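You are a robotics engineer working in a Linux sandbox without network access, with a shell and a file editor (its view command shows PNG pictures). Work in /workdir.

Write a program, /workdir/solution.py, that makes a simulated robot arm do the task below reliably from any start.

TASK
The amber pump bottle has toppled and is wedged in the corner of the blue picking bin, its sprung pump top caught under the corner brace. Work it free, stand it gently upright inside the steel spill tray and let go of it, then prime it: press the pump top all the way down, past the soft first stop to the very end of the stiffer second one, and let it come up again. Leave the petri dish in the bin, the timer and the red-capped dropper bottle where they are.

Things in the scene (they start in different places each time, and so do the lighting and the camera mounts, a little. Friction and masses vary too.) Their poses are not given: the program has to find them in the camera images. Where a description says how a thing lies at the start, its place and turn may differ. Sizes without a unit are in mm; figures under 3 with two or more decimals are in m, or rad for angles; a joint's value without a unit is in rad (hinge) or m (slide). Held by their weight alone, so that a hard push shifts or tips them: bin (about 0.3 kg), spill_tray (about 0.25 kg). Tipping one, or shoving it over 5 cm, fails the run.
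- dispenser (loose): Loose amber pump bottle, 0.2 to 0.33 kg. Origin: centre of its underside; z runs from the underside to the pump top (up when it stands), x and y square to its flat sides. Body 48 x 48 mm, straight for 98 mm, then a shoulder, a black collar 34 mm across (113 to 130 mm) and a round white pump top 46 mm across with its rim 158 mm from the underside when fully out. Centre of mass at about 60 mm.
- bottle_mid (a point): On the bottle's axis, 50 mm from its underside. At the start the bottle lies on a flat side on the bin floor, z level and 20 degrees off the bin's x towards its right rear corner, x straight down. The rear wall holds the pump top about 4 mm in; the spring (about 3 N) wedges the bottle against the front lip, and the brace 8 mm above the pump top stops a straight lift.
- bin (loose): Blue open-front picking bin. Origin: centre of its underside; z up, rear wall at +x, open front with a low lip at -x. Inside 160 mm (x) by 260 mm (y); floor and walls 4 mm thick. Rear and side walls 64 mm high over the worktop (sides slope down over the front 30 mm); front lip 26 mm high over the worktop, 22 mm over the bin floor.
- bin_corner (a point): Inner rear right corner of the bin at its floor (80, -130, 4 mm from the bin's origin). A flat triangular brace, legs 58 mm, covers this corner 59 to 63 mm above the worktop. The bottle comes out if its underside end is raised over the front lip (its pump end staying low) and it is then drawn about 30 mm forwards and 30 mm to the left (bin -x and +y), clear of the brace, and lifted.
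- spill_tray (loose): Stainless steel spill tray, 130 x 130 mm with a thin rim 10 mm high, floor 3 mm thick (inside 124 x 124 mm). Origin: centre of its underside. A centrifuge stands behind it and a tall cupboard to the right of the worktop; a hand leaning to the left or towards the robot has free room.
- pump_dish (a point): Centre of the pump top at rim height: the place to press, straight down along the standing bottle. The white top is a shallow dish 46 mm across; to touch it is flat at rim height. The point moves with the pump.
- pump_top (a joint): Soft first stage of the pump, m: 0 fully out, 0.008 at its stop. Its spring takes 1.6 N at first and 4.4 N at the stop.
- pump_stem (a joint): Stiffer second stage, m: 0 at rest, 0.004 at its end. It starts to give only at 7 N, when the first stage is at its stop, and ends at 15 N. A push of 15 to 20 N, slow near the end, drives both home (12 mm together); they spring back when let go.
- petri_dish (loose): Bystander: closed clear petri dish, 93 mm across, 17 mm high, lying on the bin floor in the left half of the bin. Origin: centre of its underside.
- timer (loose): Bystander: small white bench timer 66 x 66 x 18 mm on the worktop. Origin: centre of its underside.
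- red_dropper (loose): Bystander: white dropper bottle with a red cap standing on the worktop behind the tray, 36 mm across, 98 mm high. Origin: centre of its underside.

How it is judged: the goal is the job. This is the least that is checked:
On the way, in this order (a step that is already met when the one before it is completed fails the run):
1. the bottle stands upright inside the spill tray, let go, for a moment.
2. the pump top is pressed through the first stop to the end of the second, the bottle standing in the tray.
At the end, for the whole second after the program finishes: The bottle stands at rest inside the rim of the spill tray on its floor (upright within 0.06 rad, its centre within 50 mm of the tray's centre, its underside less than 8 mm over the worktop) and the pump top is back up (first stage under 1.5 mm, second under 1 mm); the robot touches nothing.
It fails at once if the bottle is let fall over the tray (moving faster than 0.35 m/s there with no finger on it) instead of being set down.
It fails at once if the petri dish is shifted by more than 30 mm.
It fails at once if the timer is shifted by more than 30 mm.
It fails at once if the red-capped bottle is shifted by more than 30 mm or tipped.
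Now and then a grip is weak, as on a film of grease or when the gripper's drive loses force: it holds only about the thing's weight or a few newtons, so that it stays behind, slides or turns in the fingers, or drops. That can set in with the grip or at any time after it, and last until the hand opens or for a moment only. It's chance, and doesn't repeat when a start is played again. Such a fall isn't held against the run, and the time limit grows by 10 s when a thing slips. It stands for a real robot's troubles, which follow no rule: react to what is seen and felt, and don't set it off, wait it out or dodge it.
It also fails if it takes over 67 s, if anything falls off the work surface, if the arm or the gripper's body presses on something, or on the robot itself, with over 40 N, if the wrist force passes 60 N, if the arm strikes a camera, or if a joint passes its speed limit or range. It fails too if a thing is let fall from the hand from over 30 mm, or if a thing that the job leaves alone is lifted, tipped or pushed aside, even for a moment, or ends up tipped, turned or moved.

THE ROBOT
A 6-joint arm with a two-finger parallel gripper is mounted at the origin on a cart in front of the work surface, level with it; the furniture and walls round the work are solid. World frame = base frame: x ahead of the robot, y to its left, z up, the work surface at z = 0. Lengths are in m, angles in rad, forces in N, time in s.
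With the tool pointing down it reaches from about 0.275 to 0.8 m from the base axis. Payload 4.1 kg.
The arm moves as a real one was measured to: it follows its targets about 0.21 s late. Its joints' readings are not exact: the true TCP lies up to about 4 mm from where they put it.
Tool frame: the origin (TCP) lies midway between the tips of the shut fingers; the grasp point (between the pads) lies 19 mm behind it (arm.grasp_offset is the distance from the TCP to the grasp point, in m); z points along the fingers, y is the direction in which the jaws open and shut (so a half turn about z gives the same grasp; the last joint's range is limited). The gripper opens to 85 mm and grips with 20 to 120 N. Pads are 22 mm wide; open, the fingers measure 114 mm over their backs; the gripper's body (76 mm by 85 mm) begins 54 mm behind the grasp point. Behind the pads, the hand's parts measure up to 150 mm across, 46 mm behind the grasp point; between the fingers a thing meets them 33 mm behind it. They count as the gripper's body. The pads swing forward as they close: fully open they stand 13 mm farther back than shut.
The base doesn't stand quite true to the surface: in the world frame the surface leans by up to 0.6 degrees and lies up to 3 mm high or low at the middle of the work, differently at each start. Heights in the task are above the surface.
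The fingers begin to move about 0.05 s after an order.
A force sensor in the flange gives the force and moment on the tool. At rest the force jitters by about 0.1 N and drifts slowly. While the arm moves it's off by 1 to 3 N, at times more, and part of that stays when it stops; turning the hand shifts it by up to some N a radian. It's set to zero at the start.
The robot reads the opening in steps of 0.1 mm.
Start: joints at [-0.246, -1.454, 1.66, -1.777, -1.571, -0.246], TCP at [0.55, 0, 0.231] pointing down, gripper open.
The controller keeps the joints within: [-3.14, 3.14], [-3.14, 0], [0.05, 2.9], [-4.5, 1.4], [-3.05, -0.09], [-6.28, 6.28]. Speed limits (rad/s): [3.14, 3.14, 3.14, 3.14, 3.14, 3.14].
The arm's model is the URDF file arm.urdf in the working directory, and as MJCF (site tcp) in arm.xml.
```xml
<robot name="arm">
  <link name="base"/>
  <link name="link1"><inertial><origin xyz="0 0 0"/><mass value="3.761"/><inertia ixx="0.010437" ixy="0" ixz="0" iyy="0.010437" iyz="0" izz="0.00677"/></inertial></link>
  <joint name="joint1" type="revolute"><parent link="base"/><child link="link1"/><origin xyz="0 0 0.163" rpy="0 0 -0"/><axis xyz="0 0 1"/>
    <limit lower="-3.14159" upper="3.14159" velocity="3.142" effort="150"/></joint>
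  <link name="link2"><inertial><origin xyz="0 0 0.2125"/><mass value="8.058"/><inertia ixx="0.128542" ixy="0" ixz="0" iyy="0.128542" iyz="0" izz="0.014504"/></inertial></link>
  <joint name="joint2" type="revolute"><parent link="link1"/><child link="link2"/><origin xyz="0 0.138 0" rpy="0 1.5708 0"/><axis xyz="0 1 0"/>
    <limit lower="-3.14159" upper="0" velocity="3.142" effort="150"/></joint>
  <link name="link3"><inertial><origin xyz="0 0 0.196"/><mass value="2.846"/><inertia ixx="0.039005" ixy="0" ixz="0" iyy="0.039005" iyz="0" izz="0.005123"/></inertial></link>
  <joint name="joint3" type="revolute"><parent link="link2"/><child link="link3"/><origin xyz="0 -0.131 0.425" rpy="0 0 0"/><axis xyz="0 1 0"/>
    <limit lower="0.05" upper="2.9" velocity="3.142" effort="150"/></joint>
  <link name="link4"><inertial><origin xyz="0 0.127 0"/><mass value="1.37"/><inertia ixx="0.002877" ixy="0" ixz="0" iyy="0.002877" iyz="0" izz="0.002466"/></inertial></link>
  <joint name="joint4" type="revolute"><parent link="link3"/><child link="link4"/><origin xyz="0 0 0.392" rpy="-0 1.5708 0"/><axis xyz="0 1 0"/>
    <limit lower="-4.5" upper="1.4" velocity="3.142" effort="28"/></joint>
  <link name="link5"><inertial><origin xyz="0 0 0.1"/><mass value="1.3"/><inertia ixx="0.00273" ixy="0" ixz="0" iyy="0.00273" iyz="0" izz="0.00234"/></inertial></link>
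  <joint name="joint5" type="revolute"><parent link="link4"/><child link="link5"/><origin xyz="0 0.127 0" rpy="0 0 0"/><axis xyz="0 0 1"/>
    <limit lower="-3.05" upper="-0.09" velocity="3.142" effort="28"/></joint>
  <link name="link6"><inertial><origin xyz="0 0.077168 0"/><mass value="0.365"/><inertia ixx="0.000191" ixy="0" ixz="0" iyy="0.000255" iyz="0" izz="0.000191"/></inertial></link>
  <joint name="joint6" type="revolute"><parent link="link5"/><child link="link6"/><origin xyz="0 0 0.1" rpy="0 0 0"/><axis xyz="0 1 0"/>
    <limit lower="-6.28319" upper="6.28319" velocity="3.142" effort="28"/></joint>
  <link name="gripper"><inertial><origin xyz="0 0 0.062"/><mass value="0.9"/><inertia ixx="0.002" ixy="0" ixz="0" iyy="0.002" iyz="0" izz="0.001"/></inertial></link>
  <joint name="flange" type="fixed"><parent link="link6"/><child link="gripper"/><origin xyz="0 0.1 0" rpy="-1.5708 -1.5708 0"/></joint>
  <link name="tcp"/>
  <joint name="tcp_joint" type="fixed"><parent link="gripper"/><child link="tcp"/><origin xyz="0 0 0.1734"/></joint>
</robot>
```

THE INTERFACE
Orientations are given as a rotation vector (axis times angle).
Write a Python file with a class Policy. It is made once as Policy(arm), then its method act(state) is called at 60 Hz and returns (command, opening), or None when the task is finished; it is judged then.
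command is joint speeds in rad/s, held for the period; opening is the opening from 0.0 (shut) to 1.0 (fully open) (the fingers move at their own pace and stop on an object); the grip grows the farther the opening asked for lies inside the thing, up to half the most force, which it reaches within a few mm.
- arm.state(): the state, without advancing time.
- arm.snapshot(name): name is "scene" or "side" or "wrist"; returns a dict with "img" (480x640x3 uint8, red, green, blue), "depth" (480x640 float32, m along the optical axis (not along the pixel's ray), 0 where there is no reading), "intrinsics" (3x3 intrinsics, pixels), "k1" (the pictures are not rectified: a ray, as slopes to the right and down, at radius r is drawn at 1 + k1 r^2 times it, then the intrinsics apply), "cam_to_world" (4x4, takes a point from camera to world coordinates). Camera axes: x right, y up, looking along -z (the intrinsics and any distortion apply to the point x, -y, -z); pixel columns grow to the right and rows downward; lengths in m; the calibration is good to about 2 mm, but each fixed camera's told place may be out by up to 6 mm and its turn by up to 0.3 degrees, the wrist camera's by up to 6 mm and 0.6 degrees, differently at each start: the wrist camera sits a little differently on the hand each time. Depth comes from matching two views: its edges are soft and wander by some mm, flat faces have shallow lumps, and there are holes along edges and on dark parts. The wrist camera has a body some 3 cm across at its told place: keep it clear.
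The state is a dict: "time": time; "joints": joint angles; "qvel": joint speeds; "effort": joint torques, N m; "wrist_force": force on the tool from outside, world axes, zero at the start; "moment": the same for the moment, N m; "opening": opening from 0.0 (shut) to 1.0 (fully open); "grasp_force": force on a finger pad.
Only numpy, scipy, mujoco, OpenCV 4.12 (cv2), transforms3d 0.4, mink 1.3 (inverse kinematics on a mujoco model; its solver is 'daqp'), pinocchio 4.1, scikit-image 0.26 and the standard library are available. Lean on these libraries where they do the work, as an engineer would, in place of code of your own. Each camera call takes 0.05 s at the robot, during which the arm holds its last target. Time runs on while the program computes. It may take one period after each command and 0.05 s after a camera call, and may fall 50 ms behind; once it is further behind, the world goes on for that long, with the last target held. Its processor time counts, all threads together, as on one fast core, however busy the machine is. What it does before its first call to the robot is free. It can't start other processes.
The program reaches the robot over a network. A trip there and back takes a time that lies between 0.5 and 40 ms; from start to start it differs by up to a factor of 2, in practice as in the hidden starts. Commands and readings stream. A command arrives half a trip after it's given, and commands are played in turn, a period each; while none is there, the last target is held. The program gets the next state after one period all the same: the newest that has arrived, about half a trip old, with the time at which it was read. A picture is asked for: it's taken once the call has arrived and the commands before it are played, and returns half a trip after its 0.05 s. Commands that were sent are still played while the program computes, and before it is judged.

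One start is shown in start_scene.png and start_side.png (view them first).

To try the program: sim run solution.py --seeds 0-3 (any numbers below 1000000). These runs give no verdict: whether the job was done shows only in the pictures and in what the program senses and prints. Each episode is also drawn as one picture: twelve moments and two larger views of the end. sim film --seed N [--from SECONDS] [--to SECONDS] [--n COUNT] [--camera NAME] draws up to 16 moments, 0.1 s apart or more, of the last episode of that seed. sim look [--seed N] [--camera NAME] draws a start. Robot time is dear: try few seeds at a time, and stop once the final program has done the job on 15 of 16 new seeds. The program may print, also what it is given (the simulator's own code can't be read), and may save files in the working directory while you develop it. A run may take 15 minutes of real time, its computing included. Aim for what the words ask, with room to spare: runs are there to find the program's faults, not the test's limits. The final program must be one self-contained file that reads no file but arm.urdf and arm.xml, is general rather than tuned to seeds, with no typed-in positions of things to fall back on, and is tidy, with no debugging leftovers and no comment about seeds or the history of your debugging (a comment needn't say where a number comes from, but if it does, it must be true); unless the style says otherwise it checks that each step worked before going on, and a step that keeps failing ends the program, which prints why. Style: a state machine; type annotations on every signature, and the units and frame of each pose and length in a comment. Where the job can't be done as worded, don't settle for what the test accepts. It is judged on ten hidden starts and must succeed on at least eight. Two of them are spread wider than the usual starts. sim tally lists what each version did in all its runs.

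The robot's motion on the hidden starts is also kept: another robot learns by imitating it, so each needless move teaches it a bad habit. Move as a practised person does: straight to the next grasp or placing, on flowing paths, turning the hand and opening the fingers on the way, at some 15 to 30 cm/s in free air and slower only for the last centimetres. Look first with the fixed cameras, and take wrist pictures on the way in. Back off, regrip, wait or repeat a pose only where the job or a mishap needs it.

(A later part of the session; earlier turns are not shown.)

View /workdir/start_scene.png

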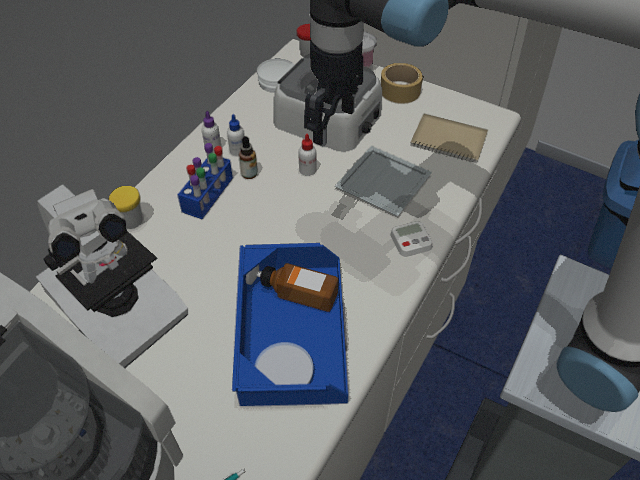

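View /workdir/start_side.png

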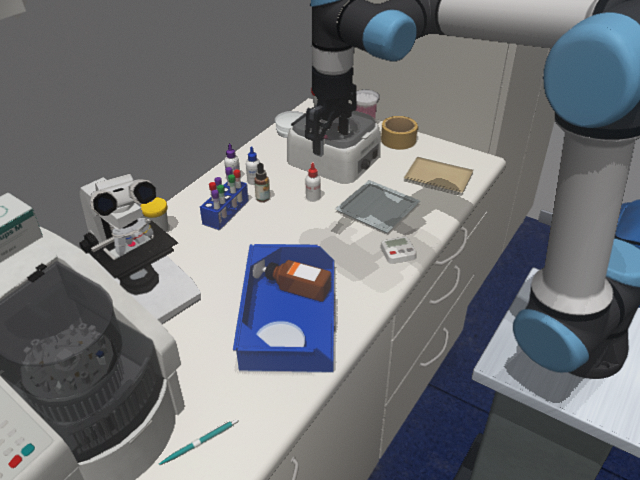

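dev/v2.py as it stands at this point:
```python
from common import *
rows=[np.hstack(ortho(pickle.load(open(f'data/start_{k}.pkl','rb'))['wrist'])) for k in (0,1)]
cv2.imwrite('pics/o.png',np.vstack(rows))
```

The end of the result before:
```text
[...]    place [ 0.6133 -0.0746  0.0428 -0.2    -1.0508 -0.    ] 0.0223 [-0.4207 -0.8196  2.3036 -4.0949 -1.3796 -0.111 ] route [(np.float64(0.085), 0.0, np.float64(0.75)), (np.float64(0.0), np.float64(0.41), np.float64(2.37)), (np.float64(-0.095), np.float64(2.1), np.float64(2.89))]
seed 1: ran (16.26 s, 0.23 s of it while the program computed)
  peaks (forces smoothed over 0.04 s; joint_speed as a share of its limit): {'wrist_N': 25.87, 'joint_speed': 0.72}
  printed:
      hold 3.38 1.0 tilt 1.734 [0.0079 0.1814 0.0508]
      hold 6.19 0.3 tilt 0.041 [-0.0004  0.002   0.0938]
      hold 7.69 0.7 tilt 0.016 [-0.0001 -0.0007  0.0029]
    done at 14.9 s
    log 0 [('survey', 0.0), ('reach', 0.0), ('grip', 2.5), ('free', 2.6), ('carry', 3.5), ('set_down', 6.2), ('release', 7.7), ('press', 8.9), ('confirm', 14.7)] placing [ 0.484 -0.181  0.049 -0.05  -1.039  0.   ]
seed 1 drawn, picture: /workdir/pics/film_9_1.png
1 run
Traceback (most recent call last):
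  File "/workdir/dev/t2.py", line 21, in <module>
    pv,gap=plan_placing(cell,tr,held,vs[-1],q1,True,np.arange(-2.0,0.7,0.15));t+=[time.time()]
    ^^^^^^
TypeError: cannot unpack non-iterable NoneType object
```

View /workdir/pics/film_9_1.png

```bash
cd /workdir; cat > dev/show.py <<'E'
import sys,pickle
exec(open('solution.py').read())
np.set_printoptions(precision=4,suppress=True,linewidth=200)
L=pickle.load(open(f'data/run_{sys.argv[1]}.pkl','rb'));K=Kinematics(.0187)
if len(sys.argv)>2:
  t0,t1,stp=map(float,sys.argv[2:5])
  for st,tg,q,jaw,cpu in L['ticks'][::int(stp)]:
    if t0<=st['time']<=t1:
        h=K.hand(st['joints']);print(f"{st['time']:.2f} tgt {(tg[:3]*1000).round(1)} act {(h[:3,3]*1000).round(1)} F {st['wrist_force'].round(1)} M {st['moment'].round(2)} op {st['opening']*85:.1f} gf {st['grasp_force']:.0f}")
else:
  out=[]
  for n,t,s,held,b,B in L['shots']:
    im=s['img'][...,::-1].copy();cv2.putText(im,f'{n} {t:.1f}',(5,20),0,.7,(0,255,0),2)
    if t>0: out.append(im)
  while len(out)%3: out.append(out[0]*0)
  cv2.imwrite('pics/o.png',cv2.resize(np.vstack([np.hstack(out[i:i+3]) for i in range(0,len(out),3)]),None,fx=.8,fy=.8,interpolation=cv2.INTER_AREA))
E
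python dev/show.py 0; python dev/show.py 0 1.5 4.6 4;  python dev/show.py 0 6.2 8.4 3; python dev/show.py 0 9.8 15 4
```

View /workdir/pics/o.png

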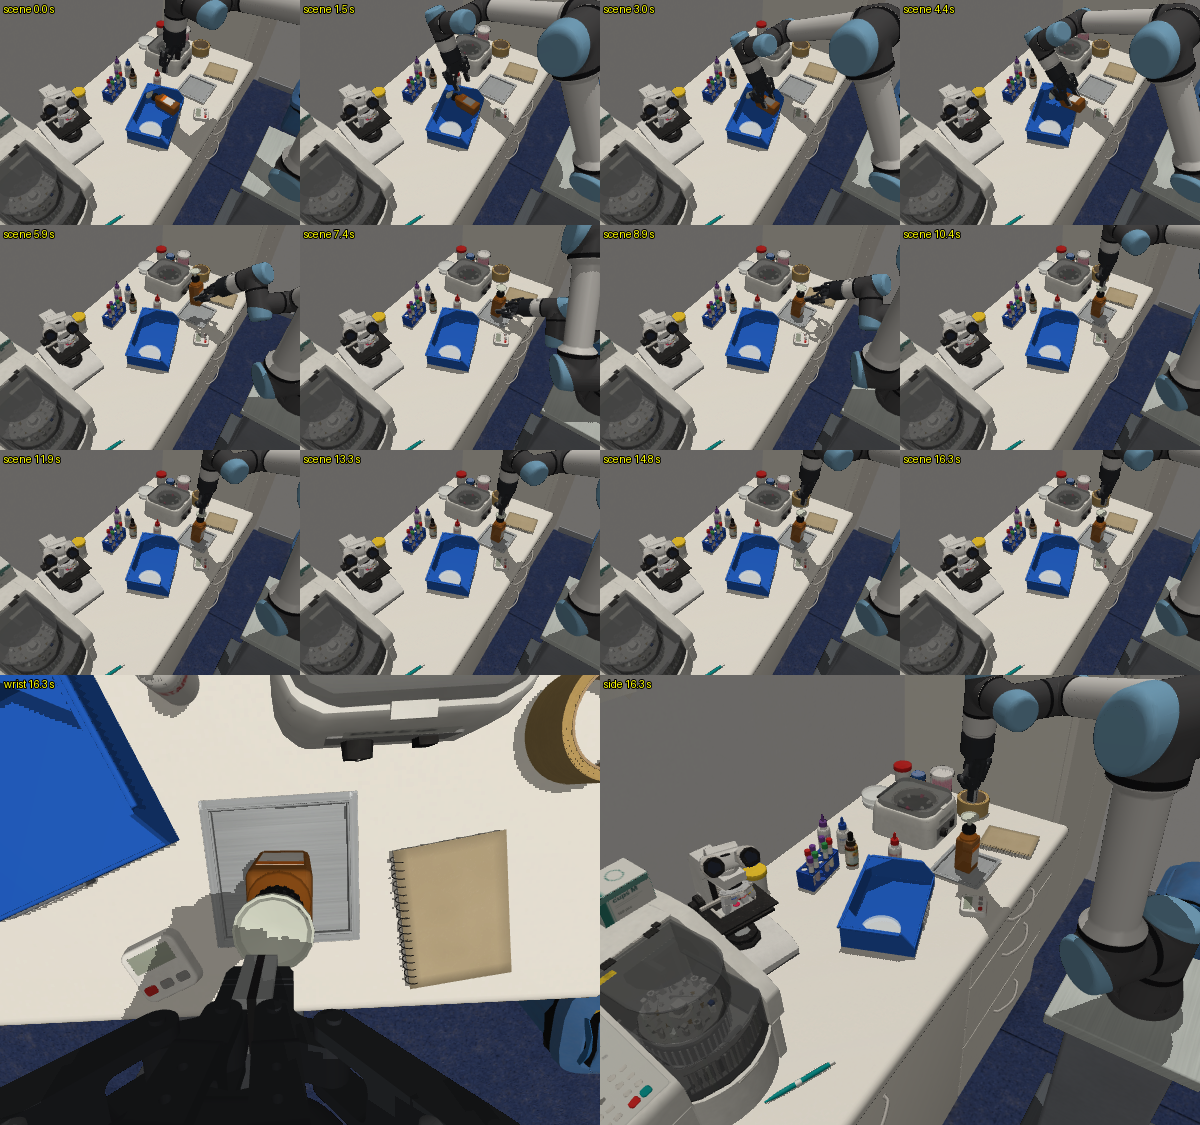

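```text
1.54 tgt [583.7  -5.5 101.6] act [587.8  -5.  128.3] F [ 2.   0.1 -2. ] M [-0.05 -0.86  0.  ] op 63.9 gf 0
1.61 tgt [579.5  -5.1  94.5] act [588.1  -5.3 120.4] F [ 1.2  1.5 -3.6] M [-0.06 -0.88  0.01] op 63.9 gf 0
1.68 tgt [574.7  -4.7  86.6] act [587.   -5.5 113.4] F [ 0.8  0.2 -2.3] M [-0.07 -0.88  0.01] op 63.9 gf 0
1.74 tgt [569.8  -4.3  78.4] act [584.8  -5.4 106.6] F [ 0.9 -0.2 -2.7] M [-0.07 -0.86  0.01] op 63.9 gf 0
1.81 tgt [565.   -3.8  70.3] act [581.6  -5.3  99.6] F [ 1.3  0.7 -1.3] M [-0.07 -0.84  0.01] op 63.9 gf 0
1.88 tgt [560.5  -3.4  62.7] act [577.8  -5.   92.2] F [ 2.1  0.4 -0.9] M [-0.07 -0.85  0.01] op 63.9 gf 0
1.94 tgt [556.5  -3.1  56.2] act [573.5  -4.6  84.5] F [ 3.2  0.9 -2.6] M [-0.06 -0.84  0.01] op 63.9 gf 0
2.01 tgt [553.4  -2.8  51. ] act [569.   -4.2  76.7] F [ 1.8 -0.6 -3. ] M [-0.07 -0.84  0.01] op 63.9 gf 0
2.08 tgt [551.2  -2.6  47.3] act [564.6  -3.9  69.3] F [ 2.2 -0.2 -2.7] M [-0.07 -0.84  0.01] op 63.9 gf 0
2.14 tgt [549.9  -2.5  45.1] act [560.6  -3.5  62.5] F [ 1.4  1.4 -2.8] M [-0.07 -0.83  0.01] op 63.9 gf 0
2.21 tgt [549.3  -2.5  44.2] act [557.1  -3.2  56.8] F [ 2.2  0.7 -3. ] M [-0.07 -0.83  0.01] op 63.9 gf 0
2.27 tgt [549.3  -2.5  44. ] act [554.3  -2.9  52.2] F [ 2.2  0.1 -2. ] M [-0.06 -0.82  0.01] op 61.8 gf 0
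2.34 tgt [549.3  -2.5  44. ] act [552.3  -2.7  48.9] F [ 1.   0.2 -2.5] M [-0.06 -0.84  0.01] op 57.6 gf 0
2.41 tgt [549.3  -2.5  44. ] act [551.   -2.6  46.8] F [ 1.5 -0.4 -2.3] M [-0.06 -0.83  0.02] op 54.4 gf 0
2.48 tgt [549.3  -2.5  44. ] act [550.3  -2.6  45.6] F [ 1.7 -0.5 -2.6] M [-0.06 -0.83  0.01] op 53.1 gf 0
2.54 tgt [549.3  -2.5  44. ] act [549.8  -2.5  44.9] F [ 1.2  0.2 -2.5] M [-0.07 -0.83  0.  ] op 53.0 gf 0
2.61 tgt [549.3  -2.5  44. ] act [549.5  -2.6  44.5] F [ 5.1  4.9 28.4] M [ 1.08  2.47 -0.81] op 47.4 gf 28
2.67 tgt [549.3  -2.5  44.1] act [549.7  -2.6  44.8] F [2.7 0.1 6.3] M [ 0.13  0.1  -0.01] op 46.7 gf 64
2.74 tgt [549.6  -2.5  44.8] act [549.7  -2.5  44.8] F [ 2.9 -0.4  7.6] M [ 0.14  0.22 -0.01] op 46.7 gf 64
2.81 tgt [550.4  -2.6  46.4] act [549.6  -2.5  44.7] F [2.7 0.7 5.9] M [-0.02 -0.08 -0.06] op 46.7 gf 63
2.88 tgt [551.5  -2.7  48.8] act [549.6  -2.5  44.8] F [ 1.6  0.5 -0.1] M [-0.09 -0.65 -0.02] op 46.7 gf 63
2.94 tgt [553.   -2.8  51.9] act [549.7  -2.5  45. ] F [ 0.4 -0.5 -5.2] M [-0.12 -1.23  0.01] op 46.7 gf 62
3.01 tgt [554.6  -2.9  55.4] act [550.1  -2.5  46. ] F [ 0.1  0.  -5.6] M [-0.05 -1.19 -0.01] op 46.7 gf 62
3.08 tgt [556.3  -3.1  58.9] act [550.9  -2.6  47.7] F [ 0.5 -0.3 -6.1] M [-0.01 -1.24 -0.01] op 46.7 gf 62
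3.14 tgt [557.7  -3.2  62. ] act [552.2  -2.7  50.2] F [ 1.   0.  -6.5] M [-0.03 -1.37 -0.01] op 46.7 gf 62
3.21 tgt [558.9  -3.3  64.5] act [553.6  -2.8  53. ] F [ 2.3 -0.4 -8.8] M [-0.05 -1.48 -0.02] op 46.7 gf 62
3.27 tgt [559.6  -3.3  66. ] act [555.1  -2.9  55.9] F [ 2.   0.2 -8.2] M [-0.07 -1.56 -0.03] op 46.7 gf 62
3.34 tgt [559.9  -3.4  66.7] act [556.6  -3.1  58.8] F [ 0.8 -0.  -8.4] M [-0.08 -1.62 -0.03] op 46.7 gf 62
3.49 tgt [559.9  -3.3  66.8] act [558.9  -3.3  63.8] F [ 2.  -0.6 -6.9] M [-0.12 -1.49  0.01] op 46.7 gf 62
3.56 tgt [558.5  -2.6  66.9] act [559.4  -3.3  64.9] F [ 1.7 -0.4 -7. ] M [-0.12 -1.52  0.01] op 46.7 gf 62
3.62 tgt [555.2  -0.7  67.1] act [559.6  -3.3  65.6] F [ 2.1 -0.5 -7. ] M [-0.12 -1.54  0.01] op 46.7 gf 62
3.69 tgt [549.9   2.3  67.3] act [559.4  -3.1  66. ] F [ 1.8 -0.7 -7. ] M [-0.14 -1.57  0.02] op 46.7 gf 62
3.76 tgt [543.2   6.1  67.6] act [558.2  -2.4  66.3] F [ 2.4 -0.5 -7.4] M [-0.15 -1.59  0.04] op 46.7 gf 62
3.83 tgt [536.   10.1  68. ] act [555.7  -1.   66.6] F [ 2.5 -0.7 -7.1] M [-0.15 -1.6   0.04] op 46.7 gf 62
3.89 tgt [529.3  13.9  68.6] act [551.8   1.2  66.9] F [ 2.  -1.  -6.4] M [-0.16 -1.6   0.03] op 46.7 gf 62
3.96 tgt [524.   16.9  71.1] act [546.6   4.2  67.2] F [ 1.3 -0.4 -7.8] M [-0.14 -1.57  0.02] op 46.7 gf 62
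4.03 tgt [520.7  18.8  77.1] act [540.7   7.5  67.6] F [ 0.5 -0.3 -7. ] M [-0.12 -1.56  0.01] op 46.7 gf 62
4.09 tgt [519.3  19.5  86.6] act [534.7  10.9  68.6] F [ 1.8 -0.1 -7.4] M [-0.12 -1.57 -0.01] op 46.7 gf 62
4.16 tgt [519.2  19.6  98.6] act [529.4  13.9  71.1] F [ 1.7 -0.1 -6.7] M [-0.1  -1.57 -0.01] op 46.7 gf 62
4.22 tgt [519.2  19.6 111.7] act [525.4  16.2  75.8] F [ 1.7 -0.6 -8.2] M [-0.09 -1.57 -0.01] op 46.7 gf 62
4.29 tgt [519.2  19.5 124. ] act [522.8  17.6  83. ] F [ 1.7  0.1 -7.1] M [-0.1  -1.57 -0.01] op 46.7 gf 62
4.36 tgt [519.1  19.1 134. ] act [521.3  18.5  92.4] F [ 2.7 -0.4 -5.8] M [-0.1  -1.55  0.  ] op 46.7 gf 62
4.42 tgt [518.9  17.9 140.5] act [520.5  18.9 103.1] F [ 1.6 -1.5 -5.6] M [-0.11 -1.53  0.  ] op 46.7 gf 62
4.49 tgt [518.5  15.8 143.4] act [520.1  19.  114. ] F [ 1.7  0.9 -5.6] M [-0.11 -1.5  -0.01] op 46.7 gf 62
4.56 tgt [518.   12.4 143.8] act [519.8  18.7 123.8] F [ 2.5 -0.1 -5.1] M [-0.09 -1.47 -0.02] op 46.7 gf 62
6.31 tgt [ 483.8 -181.1  114.8] act [ 484.7 -179.9  134.9] F [-5.5 -0.  -2.2] M [ 0.08  2.01 -0.06] op 46.7 gf 62
6.36 tgt [ 483.9 -181.1  104.4] act [ 484.4 -180.4  131.5] F [-5.9  0.6 -2.6] M [ 0.09  2.05 -0.05] op 46.7 gf 62
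6.41 tgt [ 483.9 -181.1   93.7] act [ 484.2 -180.8  128.3] F [-5.6  0.8 -0.2] M [ 0.09  1.88 -0.03] op 46.7 gf 62
6.46 tgt [ 483.9 -181.1   83.5] act [ 484.2 -181.   123.8] F [-5.8  0.2 -1.1] M [ 0.09  1.85 -0.03] op 46.7 gf 62
6.51 tgt [ 483.9 -181.1   74.4] act [ 484.2 -181.3  117.7] F [-5.2 -0.2 -0.8] M [ 0.09  1.87 -0.04] op 46.7 gf 62
6.56 tgt [ 483.9 -181.1   66.9] act [ 484.3 -181.6  110.3] F [-5.8  0.9 -0.7] M [ 0.09  1.9  -0.04] op 46.7 gf 62
6.61 tgt [ 484.  -181.1   61. ] act [ 484.3 -181.7  101.8] F [-6.2  0.4 -2.5] M [ 0.1   1.97 -0.03] op 46.7 gf 62
6.66 tgt [ 484.  -181.1   57.3] act [ 484.4 -181.9   93.1] F [-6.4 -0.7 -2.2] M [ 0.1   2.01 -0.04] op 46.7 gf 62
6.71 tgt [ 484.  -181.1   55.3] act [ 484.4 -181.9   84.6] F [-7.3 -1.8 -0.4] M [ 0.09  2.06 -0.03] op 46.7 gf 62
6.76 tgt [ 484.  -181.1   54.6] act [ 484.3 -181.9   77. ] F [-5.4  0.  -1.7] M [ 0.1   2.08 -0.04] op 46.7 gf 62
6.81 tgt [ 484.  -181.1   54.1] act [ 484.2 -181.8   70.5] F [-5.8  0.9 -3.9] M [ 0.1   2.11 -0.03] op 46.7 gf 62
6.86 tgt [ 484.  -181.1   53.6] act [ 484.2 -181.6   65.3] F [-5.4  1.4 -2.8] M [ 0.1   2.11 -0.03] op 46.7 gf 62
6.91 tgt [ 484.  -181.1   53.1] act [ 484.1 -181.5   61.5] F [-6.3  0.1 -2.7] M [ 0.1   2.08 -0.02] op 46.7 gf 62
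6.96 tgt [ 484.  -181.1   52.6] act [ 484.  -181.4   58.8] F [-6.6  1.  -1.8] M [ 0.1   2.06 -0.02] op 46.7 gf 62
7.01 tgt [ 484.  -181.1   52.1] act [ 484.  -181.3   56.9] F [-5.8 -0.1 -2. ] M [ 0.11  2.03 -0.03] op 46.7 gf 62
7.06 tgt [ 484.  -181.1   51.6] act [ 483.9 -181.2   55.5] F [-5.6  0.2 -2.2] M [ 0.1   2.02 -0.03] op 46.7 gf 62
7.11 tgt [ 484.  -181.1   51.1] act [ 483.9 -181.2   54.4] F [-5.9  0.9 -1.4] M [ 0.1   2.01 -0.03] op 46.7 gf 62
7.16 tgt [ 484.  -181.1   50.6] act [ 483.9 -181.1   53.5] F [-6.   0.7 -2.1] M [ 0.1   2.   -0.03] op 46.7 gf 62
7.21 tgt [ 484.  -181.1   50.1] act [ 483.9 -181.1   52.8] F [-6.  -0.1 -1.9] M [ 0.1   1.99 -0.03] op 46.7 gf 62
7.26 tgt [ 484.  -181.1   49.6] act [ 483.9 -181.1   52.1] F [-6.  -0.  -1.8] M [ 0.1   1.99 -0.03] op 46.7 gf 62
7.31 tgt [ 484.  -181.1   49.1] act [ 483.9 -181.1   51.6] F [-6.   0.2 -1.2] M [ 0.1   1.99 -0.04] op 46.7 gf 62
7.36 tgt [ 484.  -181.1   48.6] act [ 483.9 -181.1   51. ] F [-6.4 -0.  -1.2] M [ 0.1   1.99 -0.03] op 46.7 gf 62
7.41 tgt [ 484.  -181.1   48.1] act [ 483.9 -181.1   50.5] F [-5.9 -0.3 -1.3] M [ 0.1   1.99 -0.03] op 46.7 gf 62
7.46 tgt [ 484.  -181.1   47.6] act [ 483.9 -181.1   49.9] F [-5.7 -0.  -1.1] M [ 0.1   1.99 -0.03] op 46.7 gf 62
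7.51 tgt [ 484.  -181.1   47.1] act [ 483.9 -181.1   49.4] F [-6.2 -0.1 -1.2] M [ 0.09  1.99 -0.03] op 46.7 gf 62
7.56 tgt [ 484.  -181.1   46.6] act [ 483.9 -181.1   48.9] F [-6.1 -0.1  2.2] M [ 0.07  1.2  -0.06] op 46.7 gf 62
7.61 tgt [ 484.  -181.1   48.8] act [ 484.  -181.1   48.8] F [-5.8  0.   5.9] M [ 0.03  0.32 -0.12] op 46.7 gf 62
7.66 tgt [ 484.  -181.1   48.8] act [ 484.1 -181.1   48.5] F [-6.2 -0.5  8.5] M [ 0.02 -0.16 -0.16] op 46.7 gf 62
7.79 tgt [ 484.  -181.1   48.8] act [ 484.1 -181.1   48.4] F [-5.2 -0.   3.1] M [ 0.1   0.86 -0.02] op 46.7 gf 62
7.84 tgt [ 484.  -181.1   48.8] act [ 484.  -181.1   48.4] F [-5.4  0.6  0.9] M [ 0.08  1.37 -0.01] op 46.7 gf 62
7.89 tgt [ 484.  -181.1   48.8] act [ 484.  -181.1   48.4] F [-5.6  0.   1.3] M [ 0.06  1.31 -0.03] op 50.3 gf 0
7.94 tgt [ 484.  -181.1   48.8] act [ 484.  -181.1   48.6] F [-5.5  0.1  1.4] M [ 0.06  1.31 -0.03] op 57.5 gf 0
7.99 tgt [ 483.6 -181.1   49.1] act [ 484.  -181.1   48.7] F [-5.3  0.3  1.6] M [ 0.07  1.32 -0.03] op 64.6 gf 0
8.04 tgt [ 482.1 -181.    49.9] act [ 484.  -181.1   48.7] F [-5.8 -0.2  1.4] M [ 0.06  1.32 -0.03] op 71.1 gf 0
8.09 tgt [ 479.3 -180.9   51.6] act [ 484.  -181.1   48.8] F [-5.5  0.   1.5] M [ 0.06  1.32 -0.03] op 72.0 gf 0
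8.14 tgt [ 475.3 -180.7   54.2] act [ 483.8 -181.1   48.9] F [-5.2  0.2  1.3] M [ 0.07  1.32 -0.02] op 72.0 gf 0
8.19 tgt [ 470.3 -180.4   58.3] act [ 483.2 -181.    49.3] F [-5.3  0.8  0.6] M [ 0.07  1.32 -0.02] op 72.0 gf 0
8.24 tgt [ 465.  -180.1   63.9] act [ 481.9 -181.    50. ] F [-5.5  0.5  0.4] M [ 0.06  1.32 -0.02] op 72.0 gf 0
8.29 tgt [ 459.8 -179.9   70.9] act [ 479.8 -180.9   51.4] F [-5.9  0.6  1.2] M [ 0.07  1.34 -0.03] op 72.0 gf 0
8.34 tgt [ 455.4 -179.7   79.1] act [ 476.8 -180.8   53.6] F [-4.9 -0.5 -0. ] M [ 0.08  1.36 -0.03] op 72.0 gf 0
8.39 tgt [ 452.2 -179.5   88.2] act [ 473.1 -180.7   56.9] F [-5.2 -0.   0.5] M [ 0.07  1.38 -0.03] op 72.0 gf 0
9.81 tgt [ 501.6 -181.6  186.7] act [ 498.  -181.7  191.8] F [ 0.4 -0.7  1.7] M [ 0.    0.08 -0.  ] op 0.0 gf 0
9.88 tgt [ 501.5 -181.7  185.9] act [ 499.5 -181.7  190.3] F [ 0.1 -0.1  1. ] M [ 0.    0.04 -0.  ] op 0.0 gf 0
9.94 tgt [ 501.4 -181.7  185.4] act [ 500.4 -181.6  188.9] F [-0.2 -0.  -0.1] M [-0.  0. -0.] op 0.0 gf 0
10.01 tgt [ 501.4 -181.7  185.1] act [ 500.9 -181.6  187.8] F [0.1 0.  0.2] M [-0.    0.01  0.  ] op 0.0 gf 0
10.07 tgt [ 501.4 -181.7  185. ] act [ 501.2 -181.6  186.9] F [ 0.3 -0.2  0.4] M [-0. -0. -0.] op 0.0 gf 0
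10.14 tgt [ 501.4 -181.7  185. ] act [ 501.3 -181.7  186.2] F [ 0.2 -0.5  0.6] M [-0.   -0.01  0.  ] op 0.0 gf 0
10.21 tgt [ 501.4 -181.7  185. ] act [ 501.3 -181.7  185.7] F [ 0.  -0.   0.7] M [ 0.  0. -0.] op 0.0 gf 0
10.28 tgt [ 501.4 -181.7  185. ] act [ 501.3 -181.7  185.4] F [-0.  -0.3 -0.1] M [ 0.    0.01 -0.  ] op 0.0 gf 0
10.34 tgt [ 501.4 -181.7  184.7] act [ 501.4 -181.7  185.2] F [ 0.2 -0.1  0.2] M [ 0.  0. -0.] op 0.0 gf 0
10.41 tgt [ 501.4 -181.7  184. ] act [ 501.4 -181.7  185.1] F [-0.1  0.1  0.5] M [ 0.   -0.01 -0.01] op 0.0 gf 0
10.47 tgt [ 501.4 -181.7  183.4] act [ 501.4 -181.7  185. ] F [-0.  -0.1  0.2] M [ 0.01 -0.   -0.  ] op 0.0 gf 0
10.54 tgt [ 501.4 -181.7  182.7] act [ 501.4 -181.7  184.7] F [-0.2 -0.2  0.2] M [ 0. -0. -0.] op 0.0 gf 0
10.61 tgt [ 501.4 -181.7  182. ] act [ 501.4 -181.8  184.3] F [0.2 0.1 0.1] M [-0.   -0.01 -0.  ] op 0.0 gf 0
10.68 tgt [ 501.4 -181.7  181.4] act [ 501.4 -181.8  183.7] F [-0.3 -0.2  0.2] M [ 0. -0. -0.] op 0.0 gf 0
10.74 tgt [ 501.4 -181.7  180.7] act [ 501.4 -181.8  183.1] F [ 0.2 -0.1  0.3] M [ 0.  0. -0.] op 0.0 gf 0
10.81 tgt [ 501.4 -181.7  180. ] act [ 501.4 -181.7  182.5] F [-0.4 -0.   0.2] M [ 0. -0.  0.] op 0.0 gf 0
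10.88 tgt [ 501.4 -181.7  179.4] act [ 501.4 -181.7  181.9] F [-0.1  0.1  0.3] M [ 0.   -0.01 -0.  ] op 0.0 gf 0
10.94 tgt [ 501.4 -181.7  178.7] act [ 501.4 -181.7  181.2] F [-0.   0.3  0.8] M [0. 0. 0.] op 0.0 gf 0
11.01 tgt [ 501.4 -181.7  178. ] act [ 501.4 -181.7  180.6] F [-0.3 -0.1  0.1] M [-0.   -0.01 -0.  ] op 0.0 gf 0
11.07 tgt [ 501.4 -181.7  177.4] act [ 501.4 -181.7  179.9] F [-0.2 -0.   0.5] M [ 0.   -0.01  0.  ] op 0.0 gf 0
11.14 tgt [ 501.4 -181.7  176.7] act [ 501.4 -181.7  179.2] F [ 0.1  0.1 -0.1] M [ 0. -0.  0.] op 0.0 gf 0
11.21 tgt [ 501.4 -181.7  176. ] act [ 501.4 -181.7  178.6] F [-0.2 -0.2  0.6] M [ 0. -0. -0.] op 0.0 gf 0
11.28 tgt [ 501.4 -181.7  175.4] act [ 501.4 -181.8  177.9] F [-0.7  0.3  1.7] M [ 0.06  0.12 -0.01] op 0.0 gf 1
11.34 tgt [ 501.4 -181.7  174.7] act [ 501.4 -181.8  177.3] F [-0.8  0.4  1.8] M [ 0.07  0.14 -0.  ] op 0.0 gf 1
11.41 tgt [ 501.4 -181.7  174. ] act [ 501.4 -181.8  176.7] F [-0.3  0.2  1.6] M [ 0.07  0.16 -0.  ] op 0.0 gf 1
11.47 tgt [ 501.4 -181.7  173.4] act [ 501.4 -181.8  176. ] F [-0.7 -0.2  2.3] M [ 0.08  0.17 -0.01] op 0.0 gf 1
11.54 tgt [ 501.4 -181.7  172.7] act [ 501.4 -181.8  175.4] F [-1.1  0.2  2.9] M [ 0.09  0.19 -0.  ] op 0.0 gf 1
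11.61 tgt [ 501.4 -181.7  172. ] act [ 501.4 -181.8  174.7] F [-1.2  0.3  2.9] M [ 0.1  0.2 -0. ] op 0.0 gf 1
11.68 tgt [ 501.4 -181.7  171.4] act [ 501.4 -181.8  174.1] F [-0.8 -0.2  3.1] M [ 0.1   0.22 -0.  ] op 0.0 gf 1
11.74 tgt [ 501.4 -181.7  170.7] act [ 501.4 -181.8  173.4] F [-0.6  0.1  3.5] M [ 0.11  0.24 -0.  ] op 0.0 gf 2
11.81 tgt [ 501.4 -181.7  170. ] act [ 501.4 -181.8  172.8] F [-1.2  0.4  3.3] M [ 0.13  0.25 -0.01] op 0.0 gf 2
11.88 tgt [ 501.4 -181.7  169.4] act [ 501.4 -181.8  172.1] F [-1.2  0.2  4. ] M [ 0.13  0.26 -0.01] op 0.0 gf 2
11.94 tgt [ 501.4 -181.7  168.7] act [ 501.4 -181.8  171.5] F [-1.   0.1  4.2] M [ 0.13  0.27 -0.  ] op 0.0 gf 2
12.01 tgt [ 501.4 -181.7  168. ] act [ 501.4 -181.8  170.8] F [-0.7 -0.2  4.3] M [ 0.15  0.28 -0.  ] op 0.0 gf 2
12.07 tgt [ 501.4 -181.7  167.4] act [ 501.4 -181.8  170.2] F [-1.   0.5  4.2] M [ 0.16  0.29 -0.01] op 0.0 gf 2
12.14 tgt [ 501.4 -181.7  166.8] act [ 501.5 -181.9  169.7] F [-1.8  1.   7.7] M [ 0.25  0.44 -0.01] op 0.0 gf 4
12.21 tgt [ 501.4 -181.7  166.3] act [ 501.6 -181.9  169.1] F [-1.9  1.3  9.2] M [ 0.29  0.49 -0.01] op 0.0 gf 4
12.28 tgt [ 501.4 -181.7  165.9] act [ 501.6 -181.9  168.6] F [-1.9  1.1  9.9] M [0.32 0.53 0.  ] op 0.0 gf 5
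12.34 tgt [ 501.4 -181.7  165.6] act [ 501.6 -182.   168.1] F [-1.5  0.4 10.7] M [ 0.22  0.45 -0.  ] op 0.0 gf 5
12.41 tgt [ 501.4 -181.7  165.3] act [ 501.7 -182.   167.6] F [-2.3  0.7 12.1] M [0.28 0.52 0.  ] op 0.0 gf 6
12.47 tgt [ 501.4 -181.7  165.1] act [ 501.7 -182.   167.2] F [-2.3  1.  12.8] M [0.3  0.56 0.  ] op 0.0 gf 6
12.54 tgt [ 501.4 -181.7  164.9] act [ 501.7 -182.   166.9] F [-2.5  1.2 13.3] M [0.32 0.6  0.  ] op 0.0 gf 6
12.61 tgt [ 501.4 -181.7  164.7] act [ 501.7 -182.   166.6] F [-2.4  1.5 14. ] M [ 0.34  0.62 -0.  ] op 0.0 gf 7
12.68 tgt [ 501.4 -181.7  164.5] act [ 501.7 -182.   166.4] F [-2.2  1.6 14.7] M [0.36 0.65 0.  ] op 0.0 gf 7
12.74 tgt [ 501.4 -181.7  164.3] act [ 501.8 -182.   166.2] F [-2.8  1.1 15.1] M [ 0.38  0.67 -0.  ] op 0.0 gf 7
12.81 tgt [ 501.4 -181.7  164.1] act [ 501.8 -182.   166. ] F [-2.8  1.7 15.1] M [0.38 0.69 0.  ] op 0.0 gf 7
12.88 tgt [ 501.4 -181.7  163.9] act [ 501.8 -182.   165.8] F [-2.8  1.9 16.7] M [0.43 0.75 0.01] op 0.0 gf 8
12.94 tgt [ 501.4 -181.7  163.7] act [ 501.9 -182.1  165.8] F [-3.   1.9 18.8] M [0.5  0.84 0.  ] op 0.0 gf 9
13.01 tgt [ 501.4 -181.7  163.6] act [ 501.9 -182.1  165.7] F [-3.7  1.8 20.8] M [0.57 0.92 0.  ] op 0.0 gf 10
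13.07 tgt [ 501.4 -181.7  163.6] act [ 502.  -182.1  165.7] F [-3.9  2.8 22.8] M [0.62 0.99 0.01] op 0.0 gf 11
13.14 tgt [ 501.4 -181.7  163.6] act [ 502.  -182.2  165.6] F [-3.9  2.6 24.5] M [ 0.67  1.05 -0.  ] op 0.0 gf 12
13.21 tgt [ 501.4 -181.7  163.6] act [ 502.1 -182.2  165.6] F [-4.2  2.5 25.4] M [0.7  1.08 0.  ] op 0.0 gf 12
13.28 tgt [ 501.4 -181.7  163.6] act [ 502.1 -182.2  165.6] F [-4.4  2.6 25.3] M [0.72 1.1  0.01] op 0.0 gf 12
13.34 tgt [ 501.4 -181.7  163.6] act [ 502.1 -182.2  165.6] F [-4.2  3.1 25.9] M [0.73 1.12 0.  ] op 0.0 gf 13
13.41 tgt [ 501.4 -181.7  163.6] act [ 502.1 -182.2  165.6] F [-4.3  2.5 25.6] M [0.73 1.12 0.01] op 0.0 gf 13
13.47 tgt [ 501.4 -181.7  163.6] act [ 502.1 -182.2  165.6] F [-4.5  2.7 26. ] M [0.73 1.12 0.01] op 0.0 gf 13
13.54 tgt [ 501.4 -181.7  163.8] act [ 502.1 -182.2  165.6] F [-4.2  2.8 26. ] M [0.73 1.12 0.01] op 0.0 gf 13
13.61 tgt [ 501.4 -181.7  164.7] act [ 502.1 -182.2  165.6] F [-4.   2.8 25.9] M [0.74 1.12 0.01] op 0.0 gf 13
13.68 tgt [ 501.4 -181.7  166.8] act [ 502.1 -182.2  165.6] F [-4.2  2.5 25.3] M [0.71 1.08 0.  ] op 0.0 gf 12
13.74 tgt [ 501.4 -181.7  170.4] act [ 502.  -182.2  165.7] F [-3.1  2.  20.9] M [ 0.6   0.95 -0.01] op 0.0 gf 10
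13.81 tgt [ 501.4 -181.7  175.3] act [ 501.9 -182.1  166.1] F [-0.3  0.1 13.7] M [0.09 0.14 0.  ] op 0.0 gf 7
13.88 tgt [ 501.4 -181.7  181.2] act [ 501.9 -182.1  167.6] F [ 0.9 -0.3 11.2] M [-0.02 -0.12  0.  ] op 0.0 gf 6
13.94 tgt [ 501.4 -181.7  187.9] act [ 501.8 -182.   170.1] F [ 0.7 -0.4  5.9] M [-0.14 -0.22  0.01] op 0.0 gf 3
14.01 tgt [ 501.4 -181.7  194.8] act [ 501.6 -181.9  173.5] F [ 0.9 -1.2  2.2] M [-0.15 -0.15  0.01] op 0.0 gf 1
14.07 tgt [ 501.4 -181.7  201.4] act [ 501.5 -181.9  178.2] F [ 0.7 -0.3  1.1] M [-0.12 -0.12  0.  ] op 0.0 gf 1
14.14 tgt [ 501.4 -181.7  207.4] act [ 501.4 -181.8  183.7] F [-0.2  0.1 -0.1] M [0.01 0.01 0.  ] op 0.0 gf 0
14.21 tgt [ 501.4 -181.7  212.3] act [ 501.4 -181.8  189.8] F [-0.2 -0.3  0.8] M [0.01 0.01 0.  ] op 0.0 gf 0
14.28 tgt [ 501.4 -181.7  215.8] act [ 501.5 -181.8  196. ] F [-0.4 -0.2  0.6] M [-0.    0.   -0.01] op 0.0 gf 0
14.34 tgt [ 501.4 -181.7  218. ] act [ 501.5 -181.8  201.9] F [-0.7  0.   0.7] M [0. 0. 0.] op 0.0 gf 0
14.41 tgt [ 501.4 -181.7  218.9] act [ 501.5 -181.8  207.1] F [-0.4  0.6  0.1] M [0.01 0.01 0.  ] op 0.0 gf 0
14.47 tgt [ 501.4 -181.7  219. ] act [ 501.5 -181.8  211.3] F [-0.7  0.9 -0.3] M [ 0.    0.01 -0.  ] op 0.0 gf 0
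14.54 tgt [ 501.4 -181.7  219. ] act [ 501.5 -181.8  214.4] F [-0.   0.5  0.2] M [0.   0.01 0.  ] op 0.0 gf 0
14.61 tgt [ 501.4 -181.7  219. ] act [ 501.4 -181.8  216.4] F [-0.1  0.3  0.1] M [0.01 0.01 0.01] op 0.0 gf 0
14.93 tgt [ 501.4 -181.7  219. ] act [ 501.4 -181.8  218.9] F [-0.2 -0.2 -0.1] M [0.   0.01 0.01] op 0.0 gf 0
```

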